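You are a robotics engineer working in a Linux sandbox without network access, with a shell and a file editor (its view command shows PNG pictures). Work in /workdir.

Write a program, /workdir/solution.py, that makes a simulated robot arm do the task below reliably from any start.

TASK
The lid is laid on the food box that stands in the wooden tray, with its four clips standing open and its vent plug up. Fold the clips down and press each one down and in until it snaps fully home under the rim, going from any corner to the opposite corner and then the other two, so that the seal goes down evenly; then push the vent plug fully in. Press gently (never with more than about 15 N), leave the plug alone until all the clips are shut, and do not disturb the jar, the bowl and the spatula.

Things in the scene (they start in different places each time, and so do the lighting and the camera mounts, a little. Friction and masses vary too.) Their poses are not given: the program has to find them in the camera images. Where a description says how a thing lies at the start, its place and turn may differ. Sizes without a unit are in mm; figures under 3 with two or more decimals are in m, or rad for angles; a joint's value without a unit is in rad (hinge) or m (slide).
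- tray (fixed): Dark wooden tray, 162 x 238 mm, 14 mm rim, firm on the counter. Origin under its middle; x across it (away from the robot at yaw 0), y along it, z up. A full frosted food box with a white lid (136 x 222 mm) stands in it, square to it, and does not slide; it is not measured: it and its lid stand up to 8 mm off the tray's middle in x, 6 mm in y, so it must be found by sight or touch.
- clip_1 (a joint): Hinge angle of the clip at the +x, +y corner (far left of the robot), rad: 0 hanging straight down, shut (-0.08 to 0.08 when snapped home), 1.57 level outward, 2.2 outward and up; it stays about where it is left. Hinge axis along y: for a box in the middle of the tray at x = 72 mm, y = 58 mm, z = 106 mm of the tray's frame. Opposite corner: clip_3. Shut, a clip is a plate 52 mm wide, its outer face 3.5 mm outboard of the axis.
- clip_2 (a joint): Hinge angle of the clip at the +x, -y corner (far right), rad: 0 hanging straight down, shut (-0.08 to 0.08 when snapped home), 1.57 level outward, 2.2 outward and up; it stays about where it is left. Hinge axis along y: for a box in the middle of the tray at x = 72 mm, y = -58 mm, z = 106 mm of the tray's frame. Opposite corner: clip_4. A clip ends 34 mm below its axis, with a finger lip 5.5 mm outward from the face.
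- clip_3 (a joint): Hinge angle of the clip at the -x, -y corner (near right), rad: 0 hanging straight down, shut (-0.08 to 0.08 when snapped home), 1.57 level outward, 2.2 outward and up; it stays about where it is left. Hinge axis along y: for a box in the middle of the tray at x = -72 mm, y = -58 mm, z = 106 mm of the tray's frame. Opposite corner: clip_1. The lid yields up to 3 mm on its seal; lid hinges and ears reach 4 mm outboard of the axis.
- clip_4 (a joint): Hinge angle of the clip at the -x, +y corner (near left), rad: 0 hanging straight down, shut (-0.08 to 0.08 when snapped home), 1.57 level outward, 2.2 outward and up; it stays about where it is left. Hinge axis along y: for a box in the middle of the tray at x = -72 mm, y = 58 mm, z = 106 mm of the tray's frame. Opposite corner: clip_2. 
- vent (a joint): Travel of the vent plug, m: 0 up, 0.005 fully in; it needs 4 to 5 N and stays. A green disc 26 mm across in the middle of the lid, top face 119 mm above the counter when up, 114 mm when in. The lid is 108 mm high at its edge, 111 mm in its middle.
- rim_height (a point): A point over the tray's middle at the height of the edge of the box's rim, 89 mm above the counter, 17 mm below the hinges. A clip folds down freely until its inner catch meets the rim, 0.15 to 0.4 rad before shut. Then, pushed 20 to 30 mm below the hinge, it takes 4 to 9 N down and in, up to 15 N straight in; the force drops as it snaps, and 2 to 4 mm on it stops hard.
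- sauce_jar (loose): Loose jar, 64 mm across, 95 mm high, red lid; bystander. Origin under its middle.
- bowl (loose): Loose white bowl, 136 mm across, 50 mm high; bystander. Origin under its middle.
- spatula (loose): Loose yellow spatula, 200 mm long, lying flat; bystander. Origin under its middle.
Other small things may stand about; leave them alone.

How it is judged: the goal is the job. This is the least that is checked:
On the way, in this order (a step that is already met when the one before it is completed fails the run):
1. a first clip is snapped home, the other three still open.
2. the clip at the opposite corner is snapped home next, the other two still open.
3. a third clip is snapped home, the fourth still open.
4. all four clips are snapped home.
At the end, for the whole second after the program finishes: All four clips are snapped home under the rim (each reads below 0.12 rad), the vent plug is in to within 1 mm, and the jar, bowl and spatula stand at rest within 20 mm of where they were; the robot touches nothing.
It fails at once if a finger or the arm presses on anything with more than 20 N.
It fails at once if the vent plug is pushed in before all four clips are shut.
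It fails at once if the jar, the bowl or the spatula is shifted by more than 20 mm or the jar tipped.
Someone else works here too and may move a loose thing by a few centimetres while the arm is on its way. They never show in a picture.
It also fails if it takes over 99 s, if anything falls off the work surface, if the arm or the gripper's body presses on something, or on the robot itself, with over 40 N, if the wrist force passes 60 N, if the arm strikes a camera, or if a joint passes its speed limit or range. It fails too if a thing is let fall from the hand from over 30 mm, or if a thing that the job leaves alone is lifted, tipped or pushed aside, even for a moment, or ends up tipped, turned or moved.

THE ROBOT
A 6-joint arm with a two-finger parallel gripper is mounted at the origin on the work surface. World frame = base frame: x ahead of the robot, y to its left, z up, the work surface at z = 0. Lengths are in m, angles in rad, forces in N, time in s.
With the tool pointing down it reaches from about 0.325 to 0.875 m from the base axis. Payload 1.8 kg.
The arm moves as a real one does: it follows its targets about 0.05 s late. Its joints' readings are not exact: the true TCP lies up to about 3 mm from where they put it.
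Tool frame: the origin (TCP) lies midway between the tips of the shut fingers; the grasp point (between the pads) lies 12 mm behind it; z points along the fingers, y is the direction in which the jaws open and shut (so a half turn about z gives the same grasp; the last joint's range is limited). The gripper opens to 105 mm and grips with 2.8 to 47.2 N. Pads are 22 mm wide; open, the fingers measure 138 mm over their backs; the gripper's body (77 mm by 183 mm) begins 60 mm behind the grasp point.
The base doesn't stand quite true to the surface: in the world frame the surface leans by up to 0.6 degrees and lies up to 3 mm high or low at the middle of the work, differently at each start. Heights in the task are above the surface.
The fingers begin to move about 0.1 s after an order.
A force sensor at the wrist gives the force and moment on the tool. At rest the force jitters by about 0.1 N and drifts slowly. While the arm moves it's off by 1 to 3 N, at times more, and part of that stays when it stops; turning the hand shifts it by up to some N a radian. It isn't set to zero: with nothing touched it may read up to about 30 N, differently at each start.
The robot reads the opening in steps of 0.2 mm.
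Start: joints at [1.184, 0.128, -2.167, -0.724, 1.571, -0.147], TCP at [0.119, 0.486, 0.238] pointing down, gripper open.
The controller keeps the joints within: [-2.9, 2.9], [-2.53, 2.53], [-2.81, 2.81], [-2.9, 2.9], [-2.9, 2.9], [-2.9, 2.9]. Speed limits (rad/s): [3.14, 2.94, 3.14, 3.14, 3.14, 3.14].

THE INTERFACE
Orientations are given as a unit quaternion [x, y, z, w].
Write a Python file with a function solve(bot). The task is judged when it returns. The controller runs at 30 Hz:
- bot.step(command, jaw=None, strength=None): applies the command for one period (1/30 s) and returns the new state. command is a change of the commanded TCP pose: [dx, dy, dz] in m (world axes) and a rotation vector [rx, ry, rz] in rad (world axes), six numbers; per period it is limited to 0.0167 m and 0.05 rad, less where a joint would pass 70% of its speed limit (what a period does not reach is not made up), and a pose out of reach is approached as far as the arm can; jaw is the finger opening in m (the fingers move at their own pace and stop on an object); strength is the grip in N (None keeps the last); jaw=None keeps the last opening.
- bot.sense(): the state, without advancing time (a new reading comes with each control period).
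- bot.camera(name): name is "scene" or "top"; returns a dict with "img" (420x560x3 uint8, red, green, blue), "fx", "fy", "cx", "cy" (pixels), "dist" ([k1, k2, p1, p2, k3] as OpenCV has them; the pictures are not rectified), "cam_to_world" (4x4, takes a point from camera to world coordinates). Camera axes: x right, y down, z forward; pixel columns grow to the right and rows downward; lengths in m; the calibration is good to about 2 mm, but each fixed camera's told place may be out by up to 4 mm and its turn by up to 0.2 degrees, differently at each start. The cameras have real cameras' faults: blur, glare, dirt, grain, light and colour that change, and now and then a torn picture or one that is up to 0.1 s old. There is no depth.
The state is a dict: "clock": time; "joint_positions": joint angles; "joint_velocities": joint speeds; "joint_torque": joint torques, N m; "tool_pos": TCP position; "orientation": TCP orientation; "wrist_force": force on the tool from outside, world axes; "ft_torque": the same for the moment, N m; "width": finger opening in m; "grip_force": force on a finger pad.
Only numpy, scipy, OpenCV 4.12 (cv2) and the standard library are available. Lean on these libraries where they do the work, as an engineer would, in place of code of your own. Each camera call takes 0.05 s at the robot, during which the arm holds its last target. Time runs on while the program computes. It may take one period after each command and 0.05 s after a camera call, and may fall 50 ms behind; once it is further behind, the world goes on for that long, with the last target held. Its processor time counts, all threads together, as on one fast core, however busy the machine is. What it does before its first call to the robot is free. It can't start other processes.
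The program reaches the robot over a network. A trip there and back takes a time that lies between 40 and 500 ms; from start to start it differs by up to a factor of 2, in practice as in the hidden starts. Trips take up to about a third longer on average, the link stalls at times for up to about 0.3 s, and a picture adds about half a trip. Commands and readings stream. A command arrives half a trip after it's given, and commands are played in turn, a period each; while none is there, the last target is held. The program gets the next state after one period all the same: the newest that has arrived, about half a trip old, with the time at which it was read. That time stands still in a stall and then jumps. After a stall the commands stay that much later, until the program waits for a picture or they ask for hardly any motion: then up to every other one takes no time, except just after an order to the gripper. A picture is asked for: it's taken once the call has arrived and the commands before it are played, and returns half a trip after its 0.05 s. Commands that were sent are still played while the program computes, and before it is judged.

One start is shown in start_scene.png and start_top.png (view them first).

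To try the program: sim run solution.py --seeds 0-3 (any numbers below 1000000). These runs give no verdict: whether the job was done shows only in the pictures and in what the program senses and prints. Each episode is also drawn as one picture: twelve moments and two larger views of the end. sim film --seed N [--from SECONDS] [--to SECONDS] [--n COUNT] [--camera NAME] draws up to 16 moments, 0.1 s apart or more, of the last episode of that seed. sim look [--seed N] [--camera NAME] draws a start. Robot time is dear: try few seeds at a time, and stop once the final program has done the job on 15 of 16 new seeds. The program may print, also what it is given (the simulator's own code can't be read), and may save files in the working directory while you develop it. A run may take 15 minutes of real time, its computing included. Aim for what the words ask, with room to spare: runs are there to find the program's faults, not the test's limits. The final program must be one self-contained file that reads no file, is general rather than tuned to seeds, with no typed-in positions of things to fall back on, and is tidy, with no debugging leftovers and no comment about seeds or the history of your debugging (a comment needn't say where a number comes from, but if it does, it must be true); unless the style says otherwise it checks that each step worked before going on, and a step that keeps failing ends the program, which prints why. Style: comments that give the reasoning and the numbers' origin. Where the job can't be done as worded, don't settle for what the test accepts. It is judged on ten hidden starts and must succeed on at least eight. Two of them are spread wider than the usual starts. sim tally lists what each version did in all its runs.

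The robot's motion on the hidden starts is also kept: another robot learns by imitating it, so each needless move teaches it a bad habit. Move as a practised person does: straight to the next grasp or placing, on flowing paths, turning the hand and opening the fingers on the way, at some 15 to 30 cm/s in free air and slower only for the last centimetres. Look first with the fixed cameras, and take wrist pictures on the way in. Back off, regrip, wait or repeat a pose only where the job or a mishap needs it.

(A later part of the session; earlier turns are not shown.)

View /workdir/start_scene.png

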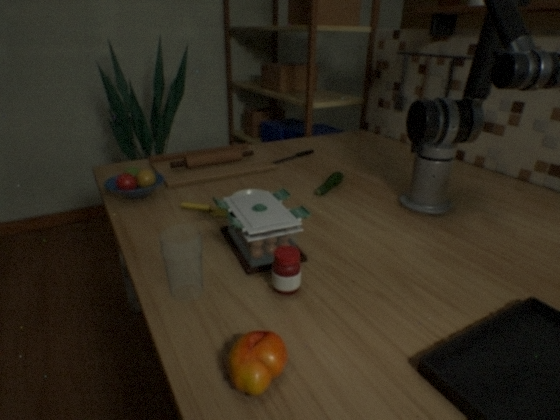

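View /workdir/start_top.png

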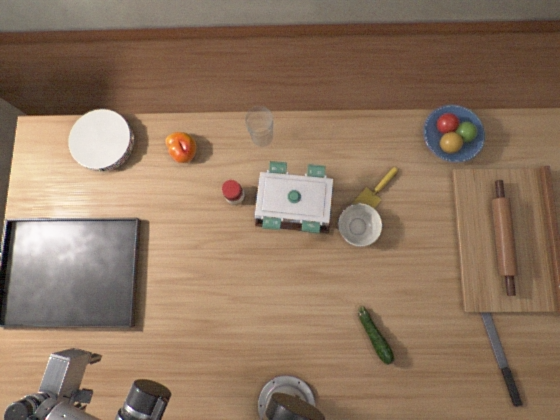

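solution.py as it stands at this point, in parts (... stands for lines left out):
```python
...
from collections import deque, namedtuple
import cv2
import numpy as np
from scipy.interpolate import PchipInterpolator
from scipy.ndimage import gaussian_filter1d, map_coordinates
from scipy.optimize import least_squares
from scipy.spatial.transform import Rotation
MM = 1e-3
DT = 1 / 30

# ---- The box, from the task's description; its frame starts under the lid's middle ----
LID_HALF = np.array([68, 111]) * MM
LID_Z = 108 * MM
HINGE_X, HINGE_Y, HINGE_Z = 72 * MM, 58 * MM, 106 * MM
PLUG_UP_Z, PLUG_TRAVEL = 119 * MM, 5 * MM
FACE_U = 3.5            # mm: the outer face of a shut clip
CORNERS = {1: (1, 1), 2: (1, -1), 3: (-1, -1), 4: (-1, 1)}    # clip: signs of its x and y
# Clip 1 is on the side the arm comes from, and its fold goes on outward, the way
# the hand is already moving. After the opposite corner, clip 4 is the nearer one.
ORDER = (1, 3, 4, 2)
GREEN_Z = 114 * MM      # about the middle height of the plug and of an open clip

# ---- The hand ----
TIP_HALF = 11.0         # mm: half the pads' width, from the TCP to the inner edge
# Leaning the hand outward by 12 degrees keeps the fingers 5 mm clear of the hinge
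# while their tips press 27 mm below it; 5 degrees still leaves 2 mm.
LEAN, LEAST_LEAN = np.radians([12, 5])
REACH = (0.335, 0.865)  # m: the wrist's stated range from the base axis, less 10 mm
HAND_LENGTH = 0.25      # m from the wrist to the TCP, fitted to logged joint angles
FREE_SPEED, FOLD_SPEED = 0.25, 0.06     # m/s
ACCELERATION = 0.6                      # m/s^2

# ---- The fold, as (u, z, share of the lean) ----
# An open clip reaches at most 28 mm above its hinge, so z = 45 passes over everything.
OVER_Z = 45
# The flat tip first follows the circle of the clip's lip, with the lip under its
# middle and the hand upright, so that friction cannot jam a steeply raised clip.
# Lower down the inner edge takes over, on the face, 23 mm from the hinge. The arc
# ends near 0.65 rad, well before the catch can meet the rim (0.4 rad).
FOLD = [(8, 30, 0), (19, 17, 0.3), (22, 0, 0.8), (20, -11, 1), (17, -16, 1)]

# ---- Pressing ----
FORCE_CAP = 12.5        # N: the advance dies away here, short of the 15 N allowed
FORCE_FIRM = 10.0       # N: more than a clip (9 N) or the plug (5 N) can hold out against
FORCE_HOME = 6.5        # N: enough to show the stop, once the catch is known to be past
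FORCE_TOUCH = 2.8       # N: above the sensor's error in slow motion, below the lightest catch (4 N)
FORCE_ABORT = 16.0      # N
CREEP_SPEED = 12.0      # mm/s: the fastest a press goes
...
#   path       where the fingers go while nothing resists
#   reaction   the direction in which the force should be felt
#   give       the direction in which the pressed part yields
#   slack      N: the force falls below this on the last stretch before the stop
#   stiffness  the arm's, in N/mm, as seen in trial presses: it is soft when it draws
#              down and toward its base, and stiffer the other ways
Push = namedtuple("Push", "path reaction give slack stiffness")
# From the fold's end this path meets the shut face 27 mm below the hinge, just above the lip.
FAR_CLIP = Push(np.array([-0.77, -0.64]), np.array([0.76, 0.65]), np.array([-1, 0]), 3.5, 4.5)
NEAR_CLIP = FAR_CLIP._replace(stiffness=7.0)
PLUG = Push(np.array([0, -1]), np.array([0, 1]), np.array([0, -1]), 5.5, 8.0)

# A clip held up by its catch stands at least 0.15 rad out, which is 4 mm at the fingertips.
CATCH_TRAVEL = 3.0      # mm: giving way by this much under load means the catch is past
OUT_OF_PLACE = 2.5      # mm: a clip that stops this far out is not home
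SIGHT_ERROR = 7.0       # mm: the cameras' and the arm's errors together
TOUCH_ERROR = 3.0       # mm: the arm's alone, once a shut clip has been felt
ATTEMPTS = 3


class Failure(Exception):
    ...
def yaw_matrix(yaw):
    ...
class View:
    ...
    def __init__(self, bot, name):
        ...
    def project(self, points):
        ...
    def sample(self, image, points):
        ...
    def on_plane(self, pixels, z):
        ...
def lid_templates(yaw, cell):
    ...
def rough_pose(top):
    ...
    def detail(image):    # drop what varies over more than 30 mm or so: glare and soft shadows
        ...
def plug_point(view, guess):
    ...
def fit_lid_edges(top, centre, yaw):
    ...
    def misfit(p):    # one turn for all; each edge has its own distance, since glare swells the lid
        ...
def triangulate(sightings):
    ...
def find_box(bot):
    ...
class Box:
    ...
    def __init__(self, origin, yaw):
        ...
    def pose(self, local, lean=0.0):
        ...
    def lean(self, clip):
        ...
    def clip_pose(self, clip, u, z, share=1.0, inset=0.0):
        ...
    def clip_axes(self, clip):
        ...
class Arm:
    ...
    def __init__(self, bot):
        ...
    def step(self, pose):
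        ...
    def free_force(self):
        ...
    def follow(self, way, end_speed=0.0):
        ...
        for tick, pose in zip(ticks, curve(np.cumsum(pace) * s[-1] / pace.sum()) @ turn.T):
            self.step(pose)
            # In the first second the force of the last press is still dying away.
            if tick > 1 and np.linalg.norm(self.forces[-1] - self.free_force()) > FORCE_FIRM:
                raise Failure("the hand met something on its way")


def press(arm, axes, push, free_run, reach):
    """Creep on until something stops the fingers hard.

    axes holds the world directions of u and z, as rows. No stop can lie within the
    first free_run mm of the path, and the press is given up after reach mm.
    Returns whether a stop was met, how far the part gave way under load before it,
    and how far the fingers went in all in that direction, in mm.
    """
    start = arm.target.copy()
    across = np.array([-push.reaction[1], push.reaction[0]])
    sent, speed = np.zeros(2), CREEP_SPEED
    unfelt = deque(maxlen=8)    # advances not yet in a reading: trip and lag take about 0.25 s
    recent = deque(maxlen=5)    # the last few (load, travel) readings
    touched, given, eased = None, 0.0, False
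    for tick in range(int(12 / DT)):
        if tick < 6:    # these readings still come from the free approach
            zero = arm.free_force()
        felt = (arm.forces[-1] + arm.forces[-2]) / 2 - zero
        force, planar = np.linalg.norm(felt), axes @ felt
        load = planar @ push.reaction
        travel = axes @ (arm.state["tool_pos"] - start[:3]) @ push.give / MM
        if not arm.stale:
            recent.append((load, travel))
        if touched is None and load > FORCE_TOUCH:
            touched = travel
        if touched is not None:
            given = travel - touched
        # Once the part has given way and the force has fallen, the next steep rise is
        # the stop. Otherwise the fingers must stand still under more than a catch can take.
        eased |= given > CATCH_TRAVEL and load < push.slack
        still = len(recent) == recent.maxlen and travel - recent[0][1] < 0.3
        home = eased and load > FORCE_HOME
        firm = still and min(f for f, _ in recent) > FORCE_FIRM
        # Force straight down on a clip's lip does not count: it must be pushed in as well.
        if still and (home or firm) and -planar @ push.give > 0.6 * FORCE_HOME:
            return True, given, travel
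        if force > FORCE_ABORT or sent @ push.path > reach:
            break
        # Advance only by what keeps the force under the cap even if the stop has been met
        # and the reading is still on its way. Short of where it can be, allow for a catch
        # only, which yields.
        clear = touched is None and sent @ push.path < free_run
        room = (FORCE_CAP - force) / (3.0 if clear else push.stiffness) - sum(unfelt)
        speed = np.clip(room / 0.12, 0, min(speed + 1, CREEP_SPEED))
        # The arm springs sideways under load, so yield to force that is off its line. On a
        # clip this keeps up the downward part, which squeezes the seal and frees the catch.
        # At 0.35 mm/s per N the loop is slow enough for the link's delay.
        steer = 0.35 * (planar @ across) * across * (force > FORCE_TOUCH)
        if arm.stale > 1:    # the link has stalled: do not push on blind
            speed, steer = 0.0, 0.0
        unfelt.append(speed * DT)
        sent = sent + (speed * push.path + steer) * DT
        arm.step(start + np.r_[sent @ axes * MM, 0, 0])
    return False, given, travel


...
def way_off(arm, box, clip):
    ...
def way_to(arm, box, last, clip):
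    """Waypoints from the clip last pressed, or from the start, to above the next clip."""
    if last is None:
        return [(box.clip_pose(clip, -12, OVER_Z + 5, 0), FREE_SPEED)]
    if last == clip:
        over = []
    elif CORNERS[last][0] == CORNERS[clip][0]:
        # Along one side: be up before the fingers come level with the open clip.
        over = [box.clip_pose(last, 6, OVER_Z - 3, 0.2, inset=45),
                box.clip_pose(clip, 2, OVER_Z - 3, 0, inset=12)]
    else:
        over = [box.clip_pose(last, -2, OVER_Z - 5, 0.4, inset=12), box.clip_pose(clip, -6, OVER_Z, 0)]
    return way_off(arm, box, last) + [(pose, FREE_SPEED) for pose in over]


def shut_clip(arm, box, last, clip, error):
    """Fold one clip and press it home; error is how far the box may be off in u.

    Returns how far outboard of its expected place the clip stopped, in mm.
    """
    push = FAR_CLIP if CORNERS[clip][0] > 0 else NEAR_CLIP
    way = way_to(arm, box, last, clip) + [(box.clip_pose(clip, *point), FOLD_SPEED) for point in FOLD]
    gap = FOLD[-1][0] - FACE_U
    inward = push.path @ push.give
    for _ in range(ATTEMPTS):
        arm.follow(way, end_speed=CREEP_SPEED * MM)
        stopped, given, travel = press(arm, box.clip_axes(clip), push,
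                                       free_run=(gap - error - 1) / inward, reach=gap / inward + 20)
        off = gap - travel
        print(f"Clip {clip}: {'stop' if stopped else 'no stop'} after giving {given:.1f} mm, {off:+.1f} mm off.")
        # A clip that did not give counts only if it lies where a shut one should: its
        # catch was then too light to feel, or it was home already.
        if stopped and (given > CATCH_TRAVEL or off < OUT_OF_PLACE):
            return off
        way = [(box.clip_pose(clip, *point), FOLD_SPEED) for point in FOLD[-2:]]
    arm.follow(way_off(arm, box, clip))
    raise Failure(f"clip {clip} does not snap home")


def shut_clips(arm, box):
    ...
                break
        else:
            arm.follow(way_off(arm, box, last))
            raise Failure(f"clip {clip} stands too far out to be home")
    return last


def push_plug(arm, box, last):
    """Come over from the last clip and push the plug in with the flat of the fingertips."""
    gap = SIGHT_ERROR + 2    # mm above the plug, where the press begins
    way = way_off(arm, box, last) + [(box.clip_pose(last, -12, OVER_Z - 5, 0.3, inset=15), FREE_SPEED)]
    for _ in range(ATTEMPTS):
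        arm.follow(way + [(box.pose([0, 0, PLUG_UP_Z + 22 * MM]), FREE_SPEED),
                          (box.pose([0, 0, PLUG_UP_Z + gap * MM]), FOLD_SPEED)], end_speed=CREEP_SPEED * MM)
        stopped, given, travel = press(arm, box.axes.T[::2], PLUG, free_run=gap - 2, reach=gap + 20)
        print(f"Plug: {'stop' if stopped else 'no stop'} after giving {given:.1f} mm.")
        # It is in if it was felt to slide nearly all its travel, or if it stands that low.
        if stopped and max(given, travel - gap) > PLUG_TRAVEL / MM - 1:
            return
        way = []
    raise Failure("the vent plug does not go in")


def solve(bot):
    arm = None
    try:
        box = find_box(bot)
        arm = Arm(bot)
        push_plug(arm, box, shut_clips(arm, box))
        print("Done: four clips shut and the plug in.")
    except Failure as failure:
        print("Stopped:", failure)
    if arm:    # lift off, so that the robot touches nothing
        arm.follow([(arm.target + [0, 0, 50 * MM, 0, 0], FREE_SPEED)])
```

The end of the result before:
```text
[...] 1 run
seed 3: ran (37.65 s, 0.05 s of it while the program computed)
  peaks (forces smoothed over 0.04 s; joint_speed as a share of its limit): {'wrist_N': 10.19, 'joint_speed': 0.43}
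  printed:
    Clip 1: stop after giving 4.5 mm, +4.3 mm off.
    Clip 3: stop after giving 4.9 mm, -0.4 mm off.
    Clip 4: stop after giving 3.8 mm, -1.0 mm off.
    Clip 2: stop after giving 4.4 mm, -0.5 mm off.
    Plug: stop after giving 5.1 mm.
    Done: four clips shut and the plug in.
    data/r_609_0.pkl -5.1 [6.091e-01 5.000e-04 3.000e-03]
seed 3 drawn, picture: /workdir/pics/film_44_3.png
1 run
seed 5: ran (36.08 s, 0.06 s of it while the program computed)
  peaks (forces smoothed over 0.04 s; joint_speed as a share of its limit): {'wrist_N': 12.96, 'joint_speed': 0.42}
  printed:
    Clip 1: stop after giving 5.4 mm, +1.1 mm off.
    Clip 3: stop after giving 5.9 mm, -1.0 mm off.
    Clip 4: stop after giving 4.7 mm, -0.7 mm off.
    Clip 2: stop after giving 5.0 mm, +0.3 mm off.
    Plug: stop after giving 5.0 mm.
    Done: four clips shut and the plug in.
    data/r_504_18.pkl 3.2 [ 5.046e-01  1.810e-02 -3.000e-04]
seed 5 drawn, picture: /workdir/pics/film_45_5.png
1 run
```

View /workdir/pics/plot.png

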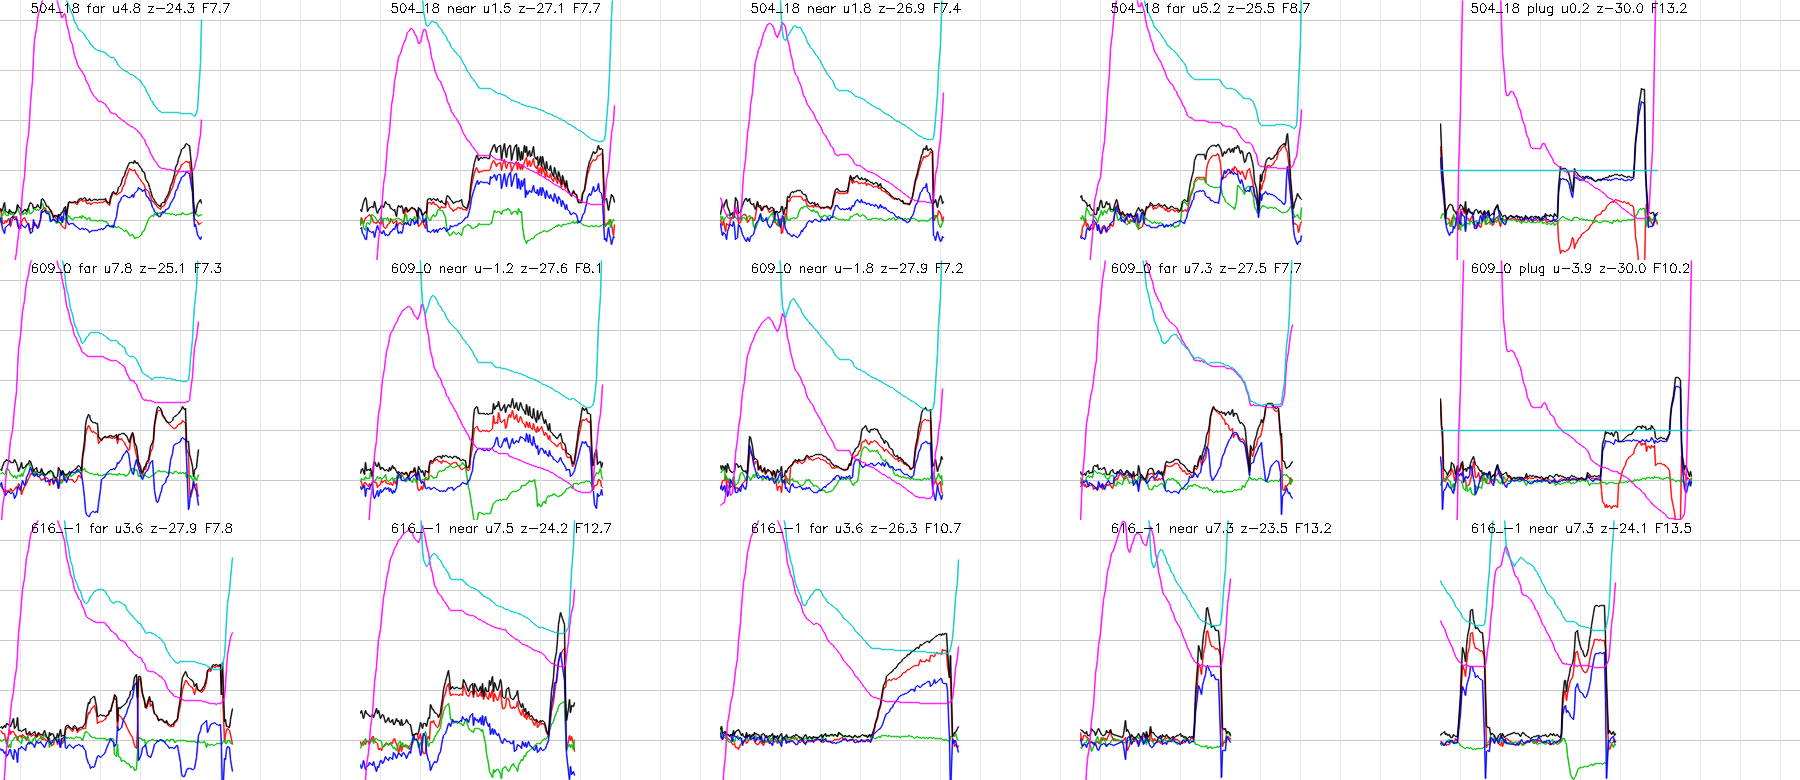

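```bash
cd /workdir; python3 - <<'E'
s=open('solution.py').read()
s=s.replace("(20, -11, 1), (17, -16, 1)]","(20, -10, 1), (17, -15, 1)]").replace("27 mm below","26 mm below")
s=s.replace("def press(arm, axes, push, free_run, reach):","def press(arm, axes, push, free_run, reach, due):")
s=s.replace('''    first free_run mm of the path, and the press is given up after reach mm.
''','''    first free_run mm of the path, and the press is given up after reach mm. A stop
    that comes before the fingers have gone due mm is in doubt, and is tried harder.
''')
s=s.replace("home = eased and load > FORCE_HOME","home = eased and travel > due and load > FORCE_HOME")
s=s.replace("reach=gap + 20)","reach=gap + 20, due=0)")
s=s.replace("stopped, given, travel = press(arm, box.axes.T[::2], PLUG, free_run=gap - 2, reach=gap + 20, due=0)","stopped, given, travel = press(arm, box.axes.T[::2], PLUG,\n                                       free_run=gap - 2, reach=gap + 20, due=0)")
s=s.replace('''    if last == clip:
        over = []
    elif CORNERS''','''    if CORNERS''')
s=s.replace("a clip that stops this far out is not home","a clip that stops this far out may not be home")
s=s.replace('''FACE_U = 3.5            # mm: the outer face of a shut clip
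''','''FACE_U, LIP = 3.5, 5.5  # mm: the outer face of a shut clip, and how far its lip stands off it
''')
a=s.index("def shut_clip(");b=s.index("def push_plug")
s=s[:a]+'''def shut_clip(arm, box, last, clip):
    """Come over from the last clip (None at the start), fold this one and press it home."""
    push = FAR_CLIP if CORNERS[clip][0] > 0 else NEAR_CLIP
    axes = box.clip_axes(clip)
    gap = FOLD[-1][0] - FACE_U
    inward = push.path @ push.give
    # Until one shut clip has been felt, the place of a stop proves nothing.
    error, due = (TOUCH_ERROR, gap - OUT_OF_PLACE) if last else (SIGHT_ERROR, np.inf)
    way = way_to(arm, box, last, clip) + [(box.clip_pose(clip, *point), FOLD_SPEED) for point in FOLD]
    for attempt in range(ATTEMPTS):
        arm.follow(way, end_speed=CREEP_SPEED * MM)
        stopped, given, travel = press(arm, axes, push, free_run=(gap - error - 1) / inward,
                                       reach=gap / inward + 20, due=due)
        off = gap - travel
        print(f"Clip {clip}: {'stop' if stopped else 'no stop'} after giving {given:.1f} mm, {off:+.1f} mm off.")
        # Home means a stop after the catch gave way. A light catch may pass unfelt: then the
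        # stop must lie where it is due, or hold again, nearby, when pressed with more leverage.
        held_again = attempt > 0 and abs(off) < error + LIP
        if stopped and (given > CATCH_TRAVEL or travel > due or held_again):
            box.origin = box.origin + axes[0] * off * MM    # touch is surer than sight
            return
        way = [(box.clip_pose(clip, u, z - 2 * (attempt + 1)), FOLD_SPEED) for u, z, _ in FOLD[-2:]]
    arm.follow(way_off(arm, box, clip))
    raise Failure(f"clip {clip} does not snap home")


'''+s[b:]
s=s.replace('''        push_plug(arm, box, shut_clips(arm, box))
''','''        for last, clip in zip((None,) + ORDER, ORDER):
            shut_clip(arm, box, last, clip)
        push_plug(arm, box, ORDER[-1])
''')
open('solution.py','w').write(s)
E
mv data/r_* old/
run(){ (cat solution.py; echo "
_f0=find_box
def find_box(bot):
    b=_f0(bot);b.origin=b.origin+b.axes@np.array($2)*MM;return b
$3"; cat devtail.py) > dev$1.py; sim run dev$1.py --seeds $1-$1; }
run 0 "[5,4,-5]" ""; run 1 "[-3,-4,4]" ""; python3 plot.py data/r_*; sed -n 1,90p solution.py
```

View /workdir/pics/plot.png

```text
seed 0: ran (38.61 s, 0.06 s of it while the program computed)
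  peaks (forces smoothed over 0.04 s; joint_speed as a share of its limit): {'wrist_N': 12.59, 'joint_speed': 0.43}
  printed:
    Clip 1: stop after giving 7.1 mm, -1.2 mm off.
    Clip 3: stop after giving 6.5 mm, +2.7 mm off.
    Clip 4: stop after giving 3.9 mm, -0.0 mm off.
    Clip 2: stop after giving 9.3 mm, -1.4 mm off.
    Plug: stop after giving 4.8 mm.
    Done: four clips shut and the plug in.
    data/r_616_-1.pkl -1.1 [ 0.6162 -0.0012 -0.0036]
seed 0 drawn, picture: /workdir/pics/film_46_0.png
1 run
seed 1: ran (39.38 s, 0.05 s of it while the program computed)
  peaks (forces smoothed over 0.04 s; joint_speed as a share of its limit): {'wrist_N': 12.54, 'joint_speed': 0.47}
  printed:
    Clip 1: stop after giving 4.1 mm, +7.0 mm off.
    Clip 3: stop after giving 5.3 mm, -1.0 mm off.
    Clip 4: stop after giving 4.0 mm, +0.0 mm off.
    Clip 2: stop after giving 4.6 mm, -1.0 mm off.
    Plug: stop after giving 5.0 mm.
    Done: four clips shut and the plug in.
    data/r_561_26.pkl -39.5 [0.5613 0.0266 0.0026]
seed 1 drawn, picture: /workdir/pics/film_47_1.png
1 run
"""Snap the four clips of a food box shut, crosswise, then push its vent plug in.

The two fixed cameras place the box to a few millimetres. The shut fingers then
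sweep each clip down in one arc and press it home under force feedback, which
takes up what the cameras missed.

Clip coordinates, in mm: u is outward from the hinge axis and z is up from it.
They give the place of the fingertips' inner edge, the one that meets the clip.
"""
from collections import deque, namedtuple

import cv2
import numpy as np
from scipy.interpolate import PchipInterpolator
from scipy.ndimage import gaussian_filter1d, map_coordinates
from scipy.optimize import least_squares
from scipy.spatial.transform import Rotation

MM = 1e-3
DT = 1 / 30

# ---- The box, from the task's description; its frame starts under the lid's middle ----
LID_HALF = np.array([68, 111]) * MM
LID_Z = 108 * MM
HINGE_X, HINGE_Y, HINGE_Z = 72 * MM, 58 * MM, 106 * MM
PLUG_UP_Z, PLUG_TRAVEL = 119 * MM, 5 * MM
FACE_U, LIP = 3.5, 5.5  # mm: the outer face of a shut clip, and how far its lip stands off it
CORNERS = {1: (1, 1), 2: (1, -1), 3: (-1, -1), 4: (-1, 1)}    # clip: signs of its x and y
# Clip 1 is on the side the arm comes from, and its fold goes on outward, the way
# the hand is already moving. After the opposite corner, clip 4 is the nearer one.
ORDER = (1, 3, 4, 2)
GREEN_Z = 114 * MM      # about the middle height of the plug and of an open clip

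# ---- The hand ----
TIP_HALF = 11.0         # mm: half the pads' width, from the TCP to the inner edge
# Leaning the hand outward by 12 degrees keeps the fingers 5 mm clear of the hinge
# while their tips press 26 mm below it; 5 degrees still leaves 2 mm.
LEAN, LEAST_LEAN = np.radians([12, 5])
REACH = (0.335, 0.865)  # m: the wrist's stated range from the base axis, less 10 mm
HAND_LENGTH = 0.25      # m from the wrist to the TCP, fitted to logged joint angles
FREE_SPEED, FOLD_SPEED = 0.25, 0.06     # m/s
ACCELERATION = 0.6                      # m/s^2

# ---- The fold, as (u, z, share of the lean) ----
# An open clip reaches at most 28 mm above its hinge, so z = 45 passes over everything.
OVER_Z = 45
# The flat tip first follows the circle of the clip's lip, with the lip under its
# middle and the hand upright, so that friction cannot jam a steeply raised clip.
# Lower down the inner edge takes over, on the face, 23 mm from the hinge. The arc
# ends near 0.65 rad, well before the catch can meet the rim (0.4 rad).
FOLD = [(8, 30, 0), (19, 17, 0.3), (22, 0, 0.8), (20, -10, 1), (17, -15, 1)]

# ---- Pressing ----
FORCE_CAP = 12.5        # N: the advance dies away here, short of the 15 N allowed
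FORCE_FIRM = 10.0       # N: more than a clip (9 N) or the plug (5 N) can hold out against
FORCE_HOME = 6.5        # N: enough to show the stop, once the catch is known to be past
FORCE_TOUCH = 2.8       # N: above the sensor's error in slow motion, below the lightest catch (4 N)
FORCE_ABORT = 16.0      # N
CREEP_SPEED = 12.0      # mm/s: the fastest a press goes

# One kind of press. Directions are unit vectors in (u, z):
#   path       where the fingers go while nothing resists
#   reaction   the direction in which the force should be felt
#   give       the direction in which the pressed part yields
#   slack      N: the force falls below this on the last stretch before the stop
#   stiffness  the arm's, in N/mm, as seen in trial presses: it is soft when it draws
#              down and toward its base, and stiffer the other ways
Push = namedtuple("Push", "path reaction give slack stiffness")
# From the fold's end this path meets the shut face 26 mm below the hinge, just above the lip.
FAR_CLIP = Push(np.array([-0.77, -0.64]), np.array([0.76, 0.65]), np.array([-1, 0]), 3.5, 4.5)
NEAR_CLIP = FAR_CLIP._replace(stiffness=7.0)
PLUG = Push(np.array([0, -1]), np.array([0, 1]), np.array([0, -1]), 5.5, 8.0)

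# A clip held up by its catch stands at least 0.15 rad out, which is 4 mm at the fingertips.
CATCH_TRAVEL = 3.0      # mm: giving way by this much under load means the catch is past
OUT_OF_PLACE = 2.5      # mm: a clip that stops this far out may not be home
SIGHT_ERROR = 7.0       # mm: the cameras' and the arm's errors together
TOUCH_ERROR = 3.0       # mm: the arm's alone, once a shut clip has been felt
ATTEMPTS = 3


class Failure(Exception):
    """A step did not work; the message says why."""


def yaw_matrix(yaw):
    return Rotation.from_euler("z", yaw).as_matrix()


# ======================================= Seeing =======================================
```

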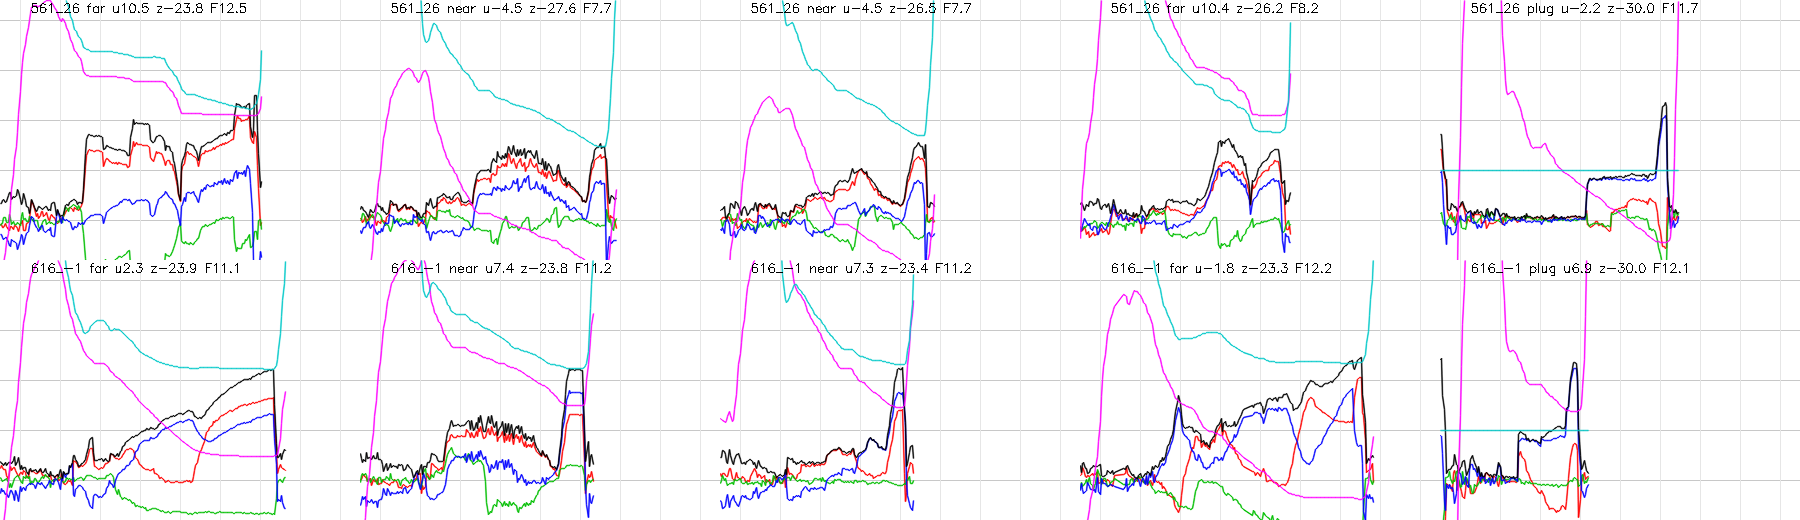

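```bash
cd /workdir; python3 - <<'E'
s=open('solution.py').read()
def r(a,b):
    global s
    assert a in s,a
    s=s.replace(a,b)
r('''    across = np.array([-push.reaction[1], push.reaction[0]])
    sent, speed = np.zeros(2), CREEP_SPEED
''','''    path, reaction, give = push.path @ axes, push.reaction @ axes, push.give @ axes
    sent, speed = np.zeros(3), CREEP_SPEED
''')
r('''        force, planar = np.linalg.norm(felt), axes @ felt
        load = planar @ push.reaction
        travel = axes @ (arm.state["tool_pos"] - start[:3]) @ push.give / MM
''','''        force, load = np.linalg.norm(felt), felt @ reaction
        travel = (arm.state["tool_pos"] - start[:3]) @ give / MM
''')
r("-planar @ push.give","-felt @ give");s=s.replace("sent @ push.path","sent @ path")
r("0.35 * (planar @ across) * across *","0.35 * (felt - load * reaction) *")
r("speed * push.path + steer","speed * path + steer");r("sent @ axes * MM, 0, 0])\n    return","sent * MM, 0, 0])\n    return")
r("ends near 0.65 rad","ends near 0.7 rad")
r("Clip 1 is on the side the arm comes from,","Clip 1 is on the left, where the arm starts,")
open('solution.py','w').write(s)
E
sim run solution.py --seeds 200-207
```

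```text
seed 200: ran (43.48 s, 0.06 s of it while the program computed)
  peaks (forces smoothed over 0.04 s; joint_speed as a share of its limit): {'wrist_N': 17.01, 'joint_speed': 0.49}
  printed:
    Clip 1: stop after giving 5.7 mm, +3.3 mm off.
    Clip 3: stop after giving 6.5 mm, -1.1 mm off.
    Clip 4: stop after giving 4.8 mm, -0.2 mm off.
    Clip 2: no stop after giving 5.8 mm, -1.3 mm off.
    Clip 2: stop after giving 0.7 mm, +0.0 mm off.
    Plug: stop after giving 4.9 mm.
    Done: four clips shut and the plug in.
seed 201: ran (38.78 s, 0.06 s of it while the program computed)
  peaks (forces smoothed over 0.04 s; joint_speed as a share of its limit): {'wrist_N': 11.61, 'joint_speed': 0.55}
  printed:
    Clip 1: stop after giving 4.6 mm, +2.3 mm off.
    Clip 3: stop after giving 5.1 mm, -0.5 mm off.
    Clip 4: stop after giving 4.4 mm, -0.7 mm off.
    Clip 2: stop after giving 4.9 mm, -1.7 mm off.
    Plug: stop after giving 5.1 mm.
    Done: four clips shut and the plug in.
seed 202: ran (39.14 s, 0.07 s of it while the program computed)
  peaks (forces smoothed over 0.04 s; joint_speed as a share of its limit): {'wrist_N': 11.72, 'joint_speed': 0.57}
  printed:
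    Clip 1: stop after giving 5.7 mm, -0.5 mm off.
    Clip 3: stop after giving 5.7 mm, -0.7 mm off.
    Clip 4: stop after giving 4.1 mm, -0.4 mm off.
    Clip 2: stop after giving 5.2 mm, -1.3 mm off.
    Plug: stop after giving 5.1 mm.
    Done: four clips shut and the plug in.
seed 203: ran (38.73 s, 0.07 s of it while the program computed)
  peaks (forces smoothed over 0.04 s; joint_speed as a share of its limit): {'wrist_N': 12.31, 'joint_speed': 0.44}
  printed:
    Clip 1: stop after giving 6.6 mm, -0.7 mm off.
    Clip 3: stop after giving 6.1 mm, -0.1 mm off.
    Clip 4: stop after giving 4.7 mm, -1.3 mm off.
    Clip 2: stop after giving 6.4 mm, -2.6 mm off.
    Plug: stop after giving 4.9 mm.
    Done: four clips shut and the plug in.
seed 204: ran (42.57 s, 0.05 s of it while the program computed)
  peaks (forces smoothed over 0.04 s; joint_speed as a share of its limit): {'wrist_N': 17.01, 'joint_speed': 0.5}
  printed:
    Clip 1: no stop after giving 6.6 mm, +0.3 mm off.
    Clip 1: stop after giving 0.9 mm, +0.8 mm off.
    Clip 3: stop after giving 6.7 mm, -0.3 mm off.
    Clip 4: stop after giving 5.0 mm, -0.5 mm off.
    Clip 2: stop after giving 6.2 mm, -1.8 mm off.
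    Plug: stop after giving 4.6 mm.
    Done: four clips shut and the plug in.
seed 205: ran (38.48 s, 0.06 s of it while the program computed)
  peaks (forces smoothed over 0.04 s; joint_speed as a share of its limit): {'wrist_N': 11.94, 'joint_speed': 0.47}
  printed:
    Clip 1: stop after giving 6.2 mm, +0.4 mm off.
    Clip 3: stop after giving 5.5 mm, -0.9 mm off.
    Clip 4: stop after giving 4.0 mm, -0.4 mm off.
    Clip 2: stop after giving 5.4 mm, -1.5 mm off.
    Plug: stop after giving 5.0 mm.
    Done: four clips shut and the plug in.
seed 206: ran (38.26 s, 0.06 s of it while the program computed)
  peaks (forces smoothed over 0.04 s; joint_speed as a share of its limit): {'wrist_N': 13.14, 'joint_speed': 0.5}
  printed:
    Clip 1: stop after giving 5.5 mm, +1.6 mm off.
    Clip 3: stop after giving 5.5 mm, -0.8 mm off.
    Clip 4: stop after giving 3.9 mm, -0.3 mm off.
    Clip 2: stop after giving 5.1 mm, -1.2 mm off.
    Plug: stop after giving 5.1 mm.
    Done: four clips shut and the plug in.
seed 207: ran (38.99 s, 0.06 s of it while the program computed)
  peaks (forces smoothed over 0.04 s; joint_speed as a share of its limit): {'wrist_N': 12.01, 'joint_speed': 0.47}
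  printed:
    Clip 1: stop after giving 5.8 mm, +3.1 mm off.
    Clip 3: stop after giving 6.2 mm, -1.0 mm off.
    Clip 4: stop after giving 4.3 mm, -0.3 mm off.
    Clip 2: stop after giving 5.8 mm, -1.3 mm off.
    Plug: stop after giving 5.1 mm.
    Done: four clips shut and the plug in.
seed 200 drawn, picture: /workdir/pics/film_55_200.png
seed 201 drawn, picture: /workdir/pics/film_55_201.png
seed 202 drawn, picture: /workdir/pics/film_55_202.png
seed 203 drawn, picture: /workdir/pics/film_55_203.png
seed 204 drawn, picture: /workdir/pics/film_55_204.png
seed 205 drawn, picture: /workdir/pics/film_55_205.png
seed 206 drawn, picture: /workdir/pics/film_55_206.png
seed 207 drawn, picture: /workdir/pics/film_55_207.png
8 run
```

```bash
cd /workdir; mv data/r_* old/; cat solution.py devtail.py > dev.py; sim run dev.py --seeds 200-200;  sim run dev.py --seeds 204-204; python3 plot.py data/r_*
cat > dump.py <<'E'
import pickle,sys,numpy as np,solution as S
for f in sys.argv[1:]:
    p,y,log,_=pickle.load(open(f,'rb'));R=S.yaw_matrix(y);tags=[l[0] for l in log]
    for j in range(len({t for t in tags if t[0]=='p'})):
        i0=tags.index(f'p{j}');i1=tags.index(f'b{j}');z0=np.median([l[2]['wrist_force'] for l in log[i0-6:i0+6]],0)
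        F=np.array([l[2]['wrist_force']-z0 for l in log[i0:i1+12]])@R
        if np.linalg.norm(F,axis=1).max()>14:
            print(f,j,i1-i0)
            for i in range(max(0,len(F)-70),len(F),2): l=log[i0+i];print(l[0],round(l[2]['clock'],2),((l[1][:3]-p)@R*1e3).round(1),((l[2]['tool_pos']-p)@R*1e3).round(1),F[i].round(1))
E
python3 dump.py data/r_*
```

View /workdir/pics/plot.png

```text
seed 200: ran (43.78 s, 0.06 s of it while the program computed)
  peaks (forces smoothed over 0.04 s; joint_speed as a share of its limit): {'wrist_N': 17.01, 'joint_speed': 0.49}
  printed:
    Clip 1: stop after giving 5.7 mm, +3.3 mm off.
    Clip 3: stop after giving 6.5 mm, -1.1 mm off.
    Clip 4: stop after giving 4.8 mm, -0.2 mm off.
    Clip 2: no stop after giving 5.8 mm, -1.3 mm off.
    Clip 2: stop after giving 0.7 mm, +0.0 mm off.
    Plug: stop after giving 4.9 mm.
    Done: four clips shut and the plug in.
    data/r_582_37.pkl -15.8 [ 5.824e-01  3.760e-02 -1.000e-04]
seed 200 drawn, picture: /workdir/pics/film_56_200.png
1 run
seed 204: ran (42.93 s, 0.05 s of it while the program computed)
  peaks (forces smoothed over 0.04 s; joint_speed as a share of its limit): {'wrist_N': 17.01, 'joint_speed': 0.5}
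  printed:
    Clip 1: no stop after giving 6.6 mm, +0.3 mm off.
    Clip 1: stop after giving 0.9 mm, +0.8 mm off.
    Clip 3: stop after giving 6.7 mm, -0.3 mm off.
    Clip 4: stop after giving 5.0 mm, -0.5 mm off.
    Clip 2: stop after giving 6.2 mm, -1.8 mm off.
    Plug: stop after giving 4.6 mm.
    Done: four clips shut and the plug in.
    data/r_567_116.pkl -10.8 [ 5.672e-01  1.161e-01 -1.000e-04]
seed 204 drawn, picture: /workdir/pics/film_57_204.png
1 run
data/r_567_116.pkl 0 133
p0 8.59 [89.6 57.1 78.4] [90.5 58.  81. ] [ 4.4 -2.1  2.1]
p0 8.66 [89.4 57.  78.2] [90.2 58.  80.7] [ 4.2 -1.7  2.1]
p0 8.72 [89.2 57.  77.9] [89.9 58.  80.4] [ 3.7 -1.1  1.7]
p0 8.79 [88.9 56.9 77.7] [89.5 58.  80.1] [ 3.6 -1.3  1.7]
p0 8.86 [88.7 56.9 77.5] [89.2 58.  79.8] [ 3.1 -0.3  1.6]
p0 8.93 [88.4 56.9 77.2] [89.  58.  79.5] [ 2.9 -0.1  1.3]
p0 8.99 [88.1 56.9 77. ] [88.7 57.9 79.3] [3.  0.2 1. ]
p0 9.06 [87.9 56.9 76.7] [88.4 57.8 79. ] [2.8 0.2 0.9]
p0 9.12 [87.6 56.9 76.5] [88.1 57.8 78.6] [2.4 0.1 0.4]
p0 9.19 [87.3 56.9 76.2] [87.8 57.7 78.3] [2.2 0.3 0. ]
p0 9.26 [87.  56.9 75.9] [87.6 57.6 78.1] [1.8 0.3 0.5]
p0 9.32 [86.6 56.9 75.7] [87.5 57.6 77.9] [1.2 0.5 2. ]
p0 9.39 [86.4 56.9 75.4] [87.4 57.6 77.8] [0.8 0.6 3.3]
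p0 9.46 [86.2 56.9 75.3] [87.3 57.6 77.6] [0.2 0.4 5. ]
p0 9.53 [86.  56.9 75.3] [87.2 57.5 77.5] [-0.2  0.6  6.2]
p0 9.59 [85.8 57.  75.3] [87.1 57.5 77.4] [-0.1  0.7  6.9]
p0 9.66 [85.5 57.  75.2] [87.  57.5 77.2] [-0.1  0.9  7.4]
p0 9.72 [85.3 57.  75.2] [86.9 57.6 77.2] [ 0.7 -1.2  8.2]
p0 9.79 [85.1 57.  75.2] [86.8 57.7 77.1] [ 1.5 -2.9  9.3]
p0 9.86 [85.  56.9 75.3] [86.8 57.7 77.1] [ 1.5 -2.7 10.1]
p0 9.93 [84.9 56.8 75.5] [86.8 57.7 77. ] [ 1.4 -2.7 11.1]
p0 9.99 [84.8 56.8 75.6] [86.8 57.7 77. ] [ 1.5 -2.6 11.7]
p0 10.06 [84.7 56.7 75.7] [86.8 57.7 77. ] [ 1.7 -2.6 12.2]
p0 10.12 [84.6 56.6 75.9] [86.7 57.7 77. ] [ 1.8 -2.5 12.9]
p0 10.19 [84.4 56.6 76. ] [86.7 57.7 76.9] [ 1.9 -2.4 13.6]
p0 10.26 [84.3 56.5 76.2] [86.7 57.7 76.9] [ 2.8 -1.9 13.1]
p0 10.32 [84.2 56.5 76.3] [86.6 57.7 76.9] [ 3.  -1.9 14.1]
p0 10.39 [84.  56.4 76.5] [86.6 57.7 76.8] [ 3.2 -1.8 14.8]
p0 10.46 [83.9 56.4 76.6] [86.6 57.6 76.8] [ 3.5 -1.7 15.5]
b0 10.53 [84.4 56.4 77.3] [86.6 57.6 76.8] [ 3.7 -1.5 15.9]
b0 10.59 [86.2 56.5 79.1] [86.5 57.6 76.9] [ 7.1 -0.1 10.8]
b0 10.66 [88.8 56.7 81.5] [86.4 57.6 77. ] [8.3 0.5 8.1]
b0 10.72 [91.8 56.9 84.2] [86.4 57.6 77. ] [7.6 0.3 8.1]
b0 10.79 [95.  57.2 86.9] [86.4 57.6 77.2] [ 9.3  0.8 -4.2]
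b0 10.86 [98.3 57.5 89.3] [86.9 57.8 78.5] [ 0.9 -0.5 -1.9]
data/r_567_116.pkl 4 120
p4 34.42 [ 90.1 -58.4  78.1] [ 92.  -58.6  81.1] [ 4.8 -2.9  1.4]
p4 34.49 [ 89.9 -58.4  77.9] [ 91.9 -58.6  81. ] [ 5.1 -2.8  2.1]
p4 34.56 [ 89.8 -58.5  77.7] [ 91.9 -58.6  80.9] [ 4.9 -2.5  2.3]
p4 34.62 [ 89.6 -58.6  77.5] [ 91.9 -58.6  80.9] [ 5.  -2.7  2.8]
p4 34.69 [ 89.4 -58.6  77.3] [ 91.8 -58.6  80.8] [ 5.  -2.3  3. ]
p4 34.76 [ 89.3 -58.7  77.2] [ 91.7 -58.6  80.7] [ 5.2 -2.4  3.8]
p4 34.83 [ 89.1 -58.8  77. ] [ 91.4 -58.5  80.4] [ 5.1 -0.6  2.5]
p4 34.89 [ 88.9 -58.8  76.8] [ 91.1 -58.6  80.2] [ 5.6 -0.1  3.3]
p4 34.96 [ 88.7 -58.8  76.6] [ 91.1 -58.6  80.2] [ 5.  -0.3  4. ]
p4 35.02 [ 88.5 -58.8  76.5] [ 90.6 -58.6  79.8] [ 4.5 -0.1  4.1]
p4 35.09 [ 88.4 -58.8  76.3] [ 90.  -58.7  79.3] [4.  0.2 3.6]
p4 35.16 [ 88.1 -58.8  76.1] [ 89.5 -58.7  78.9] [4.1 0.5 3.5]
p4 35.23 [ 87.9 -58.8  75.9] [ 89.  -58.5  78.5] [ 3.9 -2.3  2.6]
p4 35.29 [ 87.6 -58.8  75.7] [ 88.3 -58.3  78. ] [ 3.1 -1.7  1.9]
p4 35.36 [ 87.4 -58.9  75.4] [ 87.5 -58.2  77.5] [ 1.4 -1.6  2.7]
p4 35.42 [ 87.1 -58.9  75.2] [ 87.4 -58.1  77.4] [-0.  -2.2  3.9]
p4 35.49 [ 86.8 -59.   75.1] [ 87.4 -58.1  77.3] [-0.4 -2.3  5. ]
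p4 35.56 [ 86.7 -59.   75.1] [ 87.3 -58.1  77.2] [-0.7 -2.2  6.1]
p4 35.62 [ 86.5 -59.1  75.1] [ 87.2 -58.1  77.1] [-1.6 -2.   8. ]
p4 35.69 [ 86.3 -59.1  75.2] [ 87.1 -58.1  77. ] [-2.  -2.1  9.4]
p4 35.76 [ 86.2 -59.2  75.3] [ 86.9 -58.1  76.9] [-2.2 -1.9 10. ]
p4 35.83 [ 86.  -59.2  75.4] [ 86.8 -58.1  76.8] [-2.3 -1.9 10.7]
p4 35.89 [ 85.8 -59.3  75.6] [ 86.6 -58.1  76.7] [-2.3 -1.6 11. ]
p4 35.96 [ 85.6 -59.3  75.7] [ 86.5 -58.2  76.6] [-2.1 -1.6 11.9]
p4 36.02 [ 85.5 -59.3  75.9] [ 86.4 -58.2  76.5] [-1.9 -1.4 12.6]
p4 36.09 [ 85.3 -59.4  76.1] [ 86.4 -58.2  76.5] [-1.6 -1.4 13.4]
p4 36.16 [ 85.2 -59.4  76.3] [ 86.4 -58.2  76.4] [-1.3 -1.3 13.9]
p4 36.23 [ 85.  -59.4  76.5] [ 86.3 -58.2  76.5] [ 1.2 -0.6 10. ]
p4 36.29 [ 84.8 -59.5  76.6] [ 86.1 -58.2  76.6] [4.5 0.2 5.7]
b4 36.36 [ 85.4 -59.5  77. ] [ 86.1 -58.2  76.7] [6.6 0.6 3.6]
b4 36.42 [ 87.5 -59.5  78.4] [ 86.  -58.2  76.7] [7.9 0.9 2.4]
b4 36.49 [ 90.4 -59.5  80.8] [ 86.  -58.2  76.7] [8.  0.9 2.3]
b4 36.56 [ 92.6 -59.4  84.5] [ 86.  -58.2  76.7] [5.7 0.5 1.9]
b4 36.62 [ 94.6 -59.3  90.4] [ 86.3 -58.2  77.3] [ 1.6 -0.8 -1.2]
b4 36.69 [ 96.6 -59.1  98.5] [ 87.2 -58.1  78.7] [-0.4 -0.3 -2.2]
data/r_582_37.pkl 3 127
p3 30.85 [ 92.1 -57.7  77.2] [ 94.9 -58.5  81.1] [5.2 1.2 2.4]
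p3 30.92 [ 92.  -57.7  77.1] [ 94.7 -58.5  81. ] [5.  1.3 3.1]
p3 30.98 [ 91.8 -57.6  76.9] [ 94.6 -58.5  80.9] [5.  1.2 3.4]
p3 31.05 [ 91.6 -57.6  76.7] [ 94.5 -58.5  80.7] [4.7 1.2 3.1]
p3 31.12 [ 91.4 -57.6  76.5] [ 94.4 -58.5  80.6] [4.4 1.1 3.4]
p3 31.18 [ 91.2 -57.5  76.4] [ 94.2 -58.5  80.4] [4.7 1.5 3.4]
p3 31.25 [ 91.1 -57.5  76.2] [ 93.9 -58.6  80.2] [4.7 1.7 3.5]
p3 31.32 [ 90.9 -57.5  76. ] [ 93.4 -58.6  79.8] [4.1 1.7 3.1]
p3 31.38 [ 90.7 -57.4  75.8] [ 92.7 -58.7  79.2] [3.5 1.2 2.2]
p3 31.45 [ 90.4 -57.4  75.6] [ 92.1 -58.8  78.7] [2.9 0.7 1.5]
p3 31.52 [ 90.  -57.4  75.3] [ 91.4 -58.6  78.2] [ 2.7 -0.7  0.7]
p3 31.58 [ 89.8 -57.4  75. ] [ 90.8 -58.2  77.8] [ 2.  -1.7  0.1]
p3 31.65 [ 89.5 -57.4  74.8] [ 90.3 -57.7  77.5] [ 0.7 -2.2  1. ]
p3 31.72 [ 89.2 -57.4  74.5] [ 90.3 -57.4  77.4] [ 0.6 -2.2  1.9]
p3 31.78 [ 89.  -57.4  74.3] [ 90.2 -57.3  77.3] [-0.1 -3.2  3.2]
p3 31.85 [ 88.7 -57.5  74.3] [ 90.1 -57.2  77.2] [-0.6 -3.4  4.6]
p3 31.92 [ 88.6 -57.6  74.2] [ 90.1 -57.2  77.1] [-1.1 -3.6  6. ]
p3 31.98 [ 88.4 -57.7  74.2] [ 90.  -57.2  77. ] [-1.2 -3.7  7.1]
p3 32.05 [ 88.2 -57.7  74.3] [ 89.9 -57.2  76.9] [-1.2 -3.8  8.2]
p3 32.12 [ 88.  -57.8  74.3] [ 89.9 -57.2  76.9] [-1.  -3.7  9.1]
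p3 32.18 [ 87.9 -57.9  74.4] [ 89.9 -57.2  76.8] [-0.8 -3.7  9.8]
p3 32.25 [ 87.7 -58.   74.6] [ 89.8 -57.2  76.8] [-0.7 -3.7 10.6]
p3 32.32 [ 87.6 -58.1  74.7] [ 89.8 -57.2  76.7] [-0.4 -3.6 11.3]
p3 32.38 [ 87.4 -58.2  74.9] [ 89.8 -57.2  76.7] [-0.2 -3.6 12. ]
p3 32.45 [ 87.3 -58.3  75. ] [ 89.7 -57.2  76.6] [ 0.  -3.4 12.8]
p3 32.52 [ 87.1 -58.3  75.2] [ 89.7 -57.2  76.6] [ 0.3 -3.3 13.5]
p3 32.58 [ 87.  -58.4  75.4] [ 89.7 -57.2  76.6] [ 0.5 -3.4 14.1]
p3 32.65 [ 86.8 -58.5  75.6] [ 89.7 -57.2  76.6] [ 0.8 -3.3 14.8]
p3 32.72 [ 86.7 -58.6  75.8] [ 89.6 -57.2  76.5] [ 1.1 -3.3 15.5]
b3 32.78 [ 87.2 -58.6  76.4] [ 89.5 -57.2  76.5] [ 2.9 -2.8 13.3]
b3 32.85 [ 89.  -58.5  78.1] [ 89.4 -57.3  76.6] [ 6.2 -2.3  8.6]
b3 32.92 [ 91.6 -58.5  80.6] [ 89.3 -57.3  76.7] [ 8.5 -1.9  6.2]
b3 32.98 [ 94.6 -58.4  83.2] [ 89.2 -57.3  76.7] [10.5 -1.6  4.3]
b3 33.05 [ 97.8 -58.3  85.8] [ 89.2 -57.3  76.7] [10.4 -1.5  3.2]
b3 33.12 [101.1 -58.2  88.3] [ 89.2 -57.3  76.8] [ 9.5 -1.7  0.8]
```

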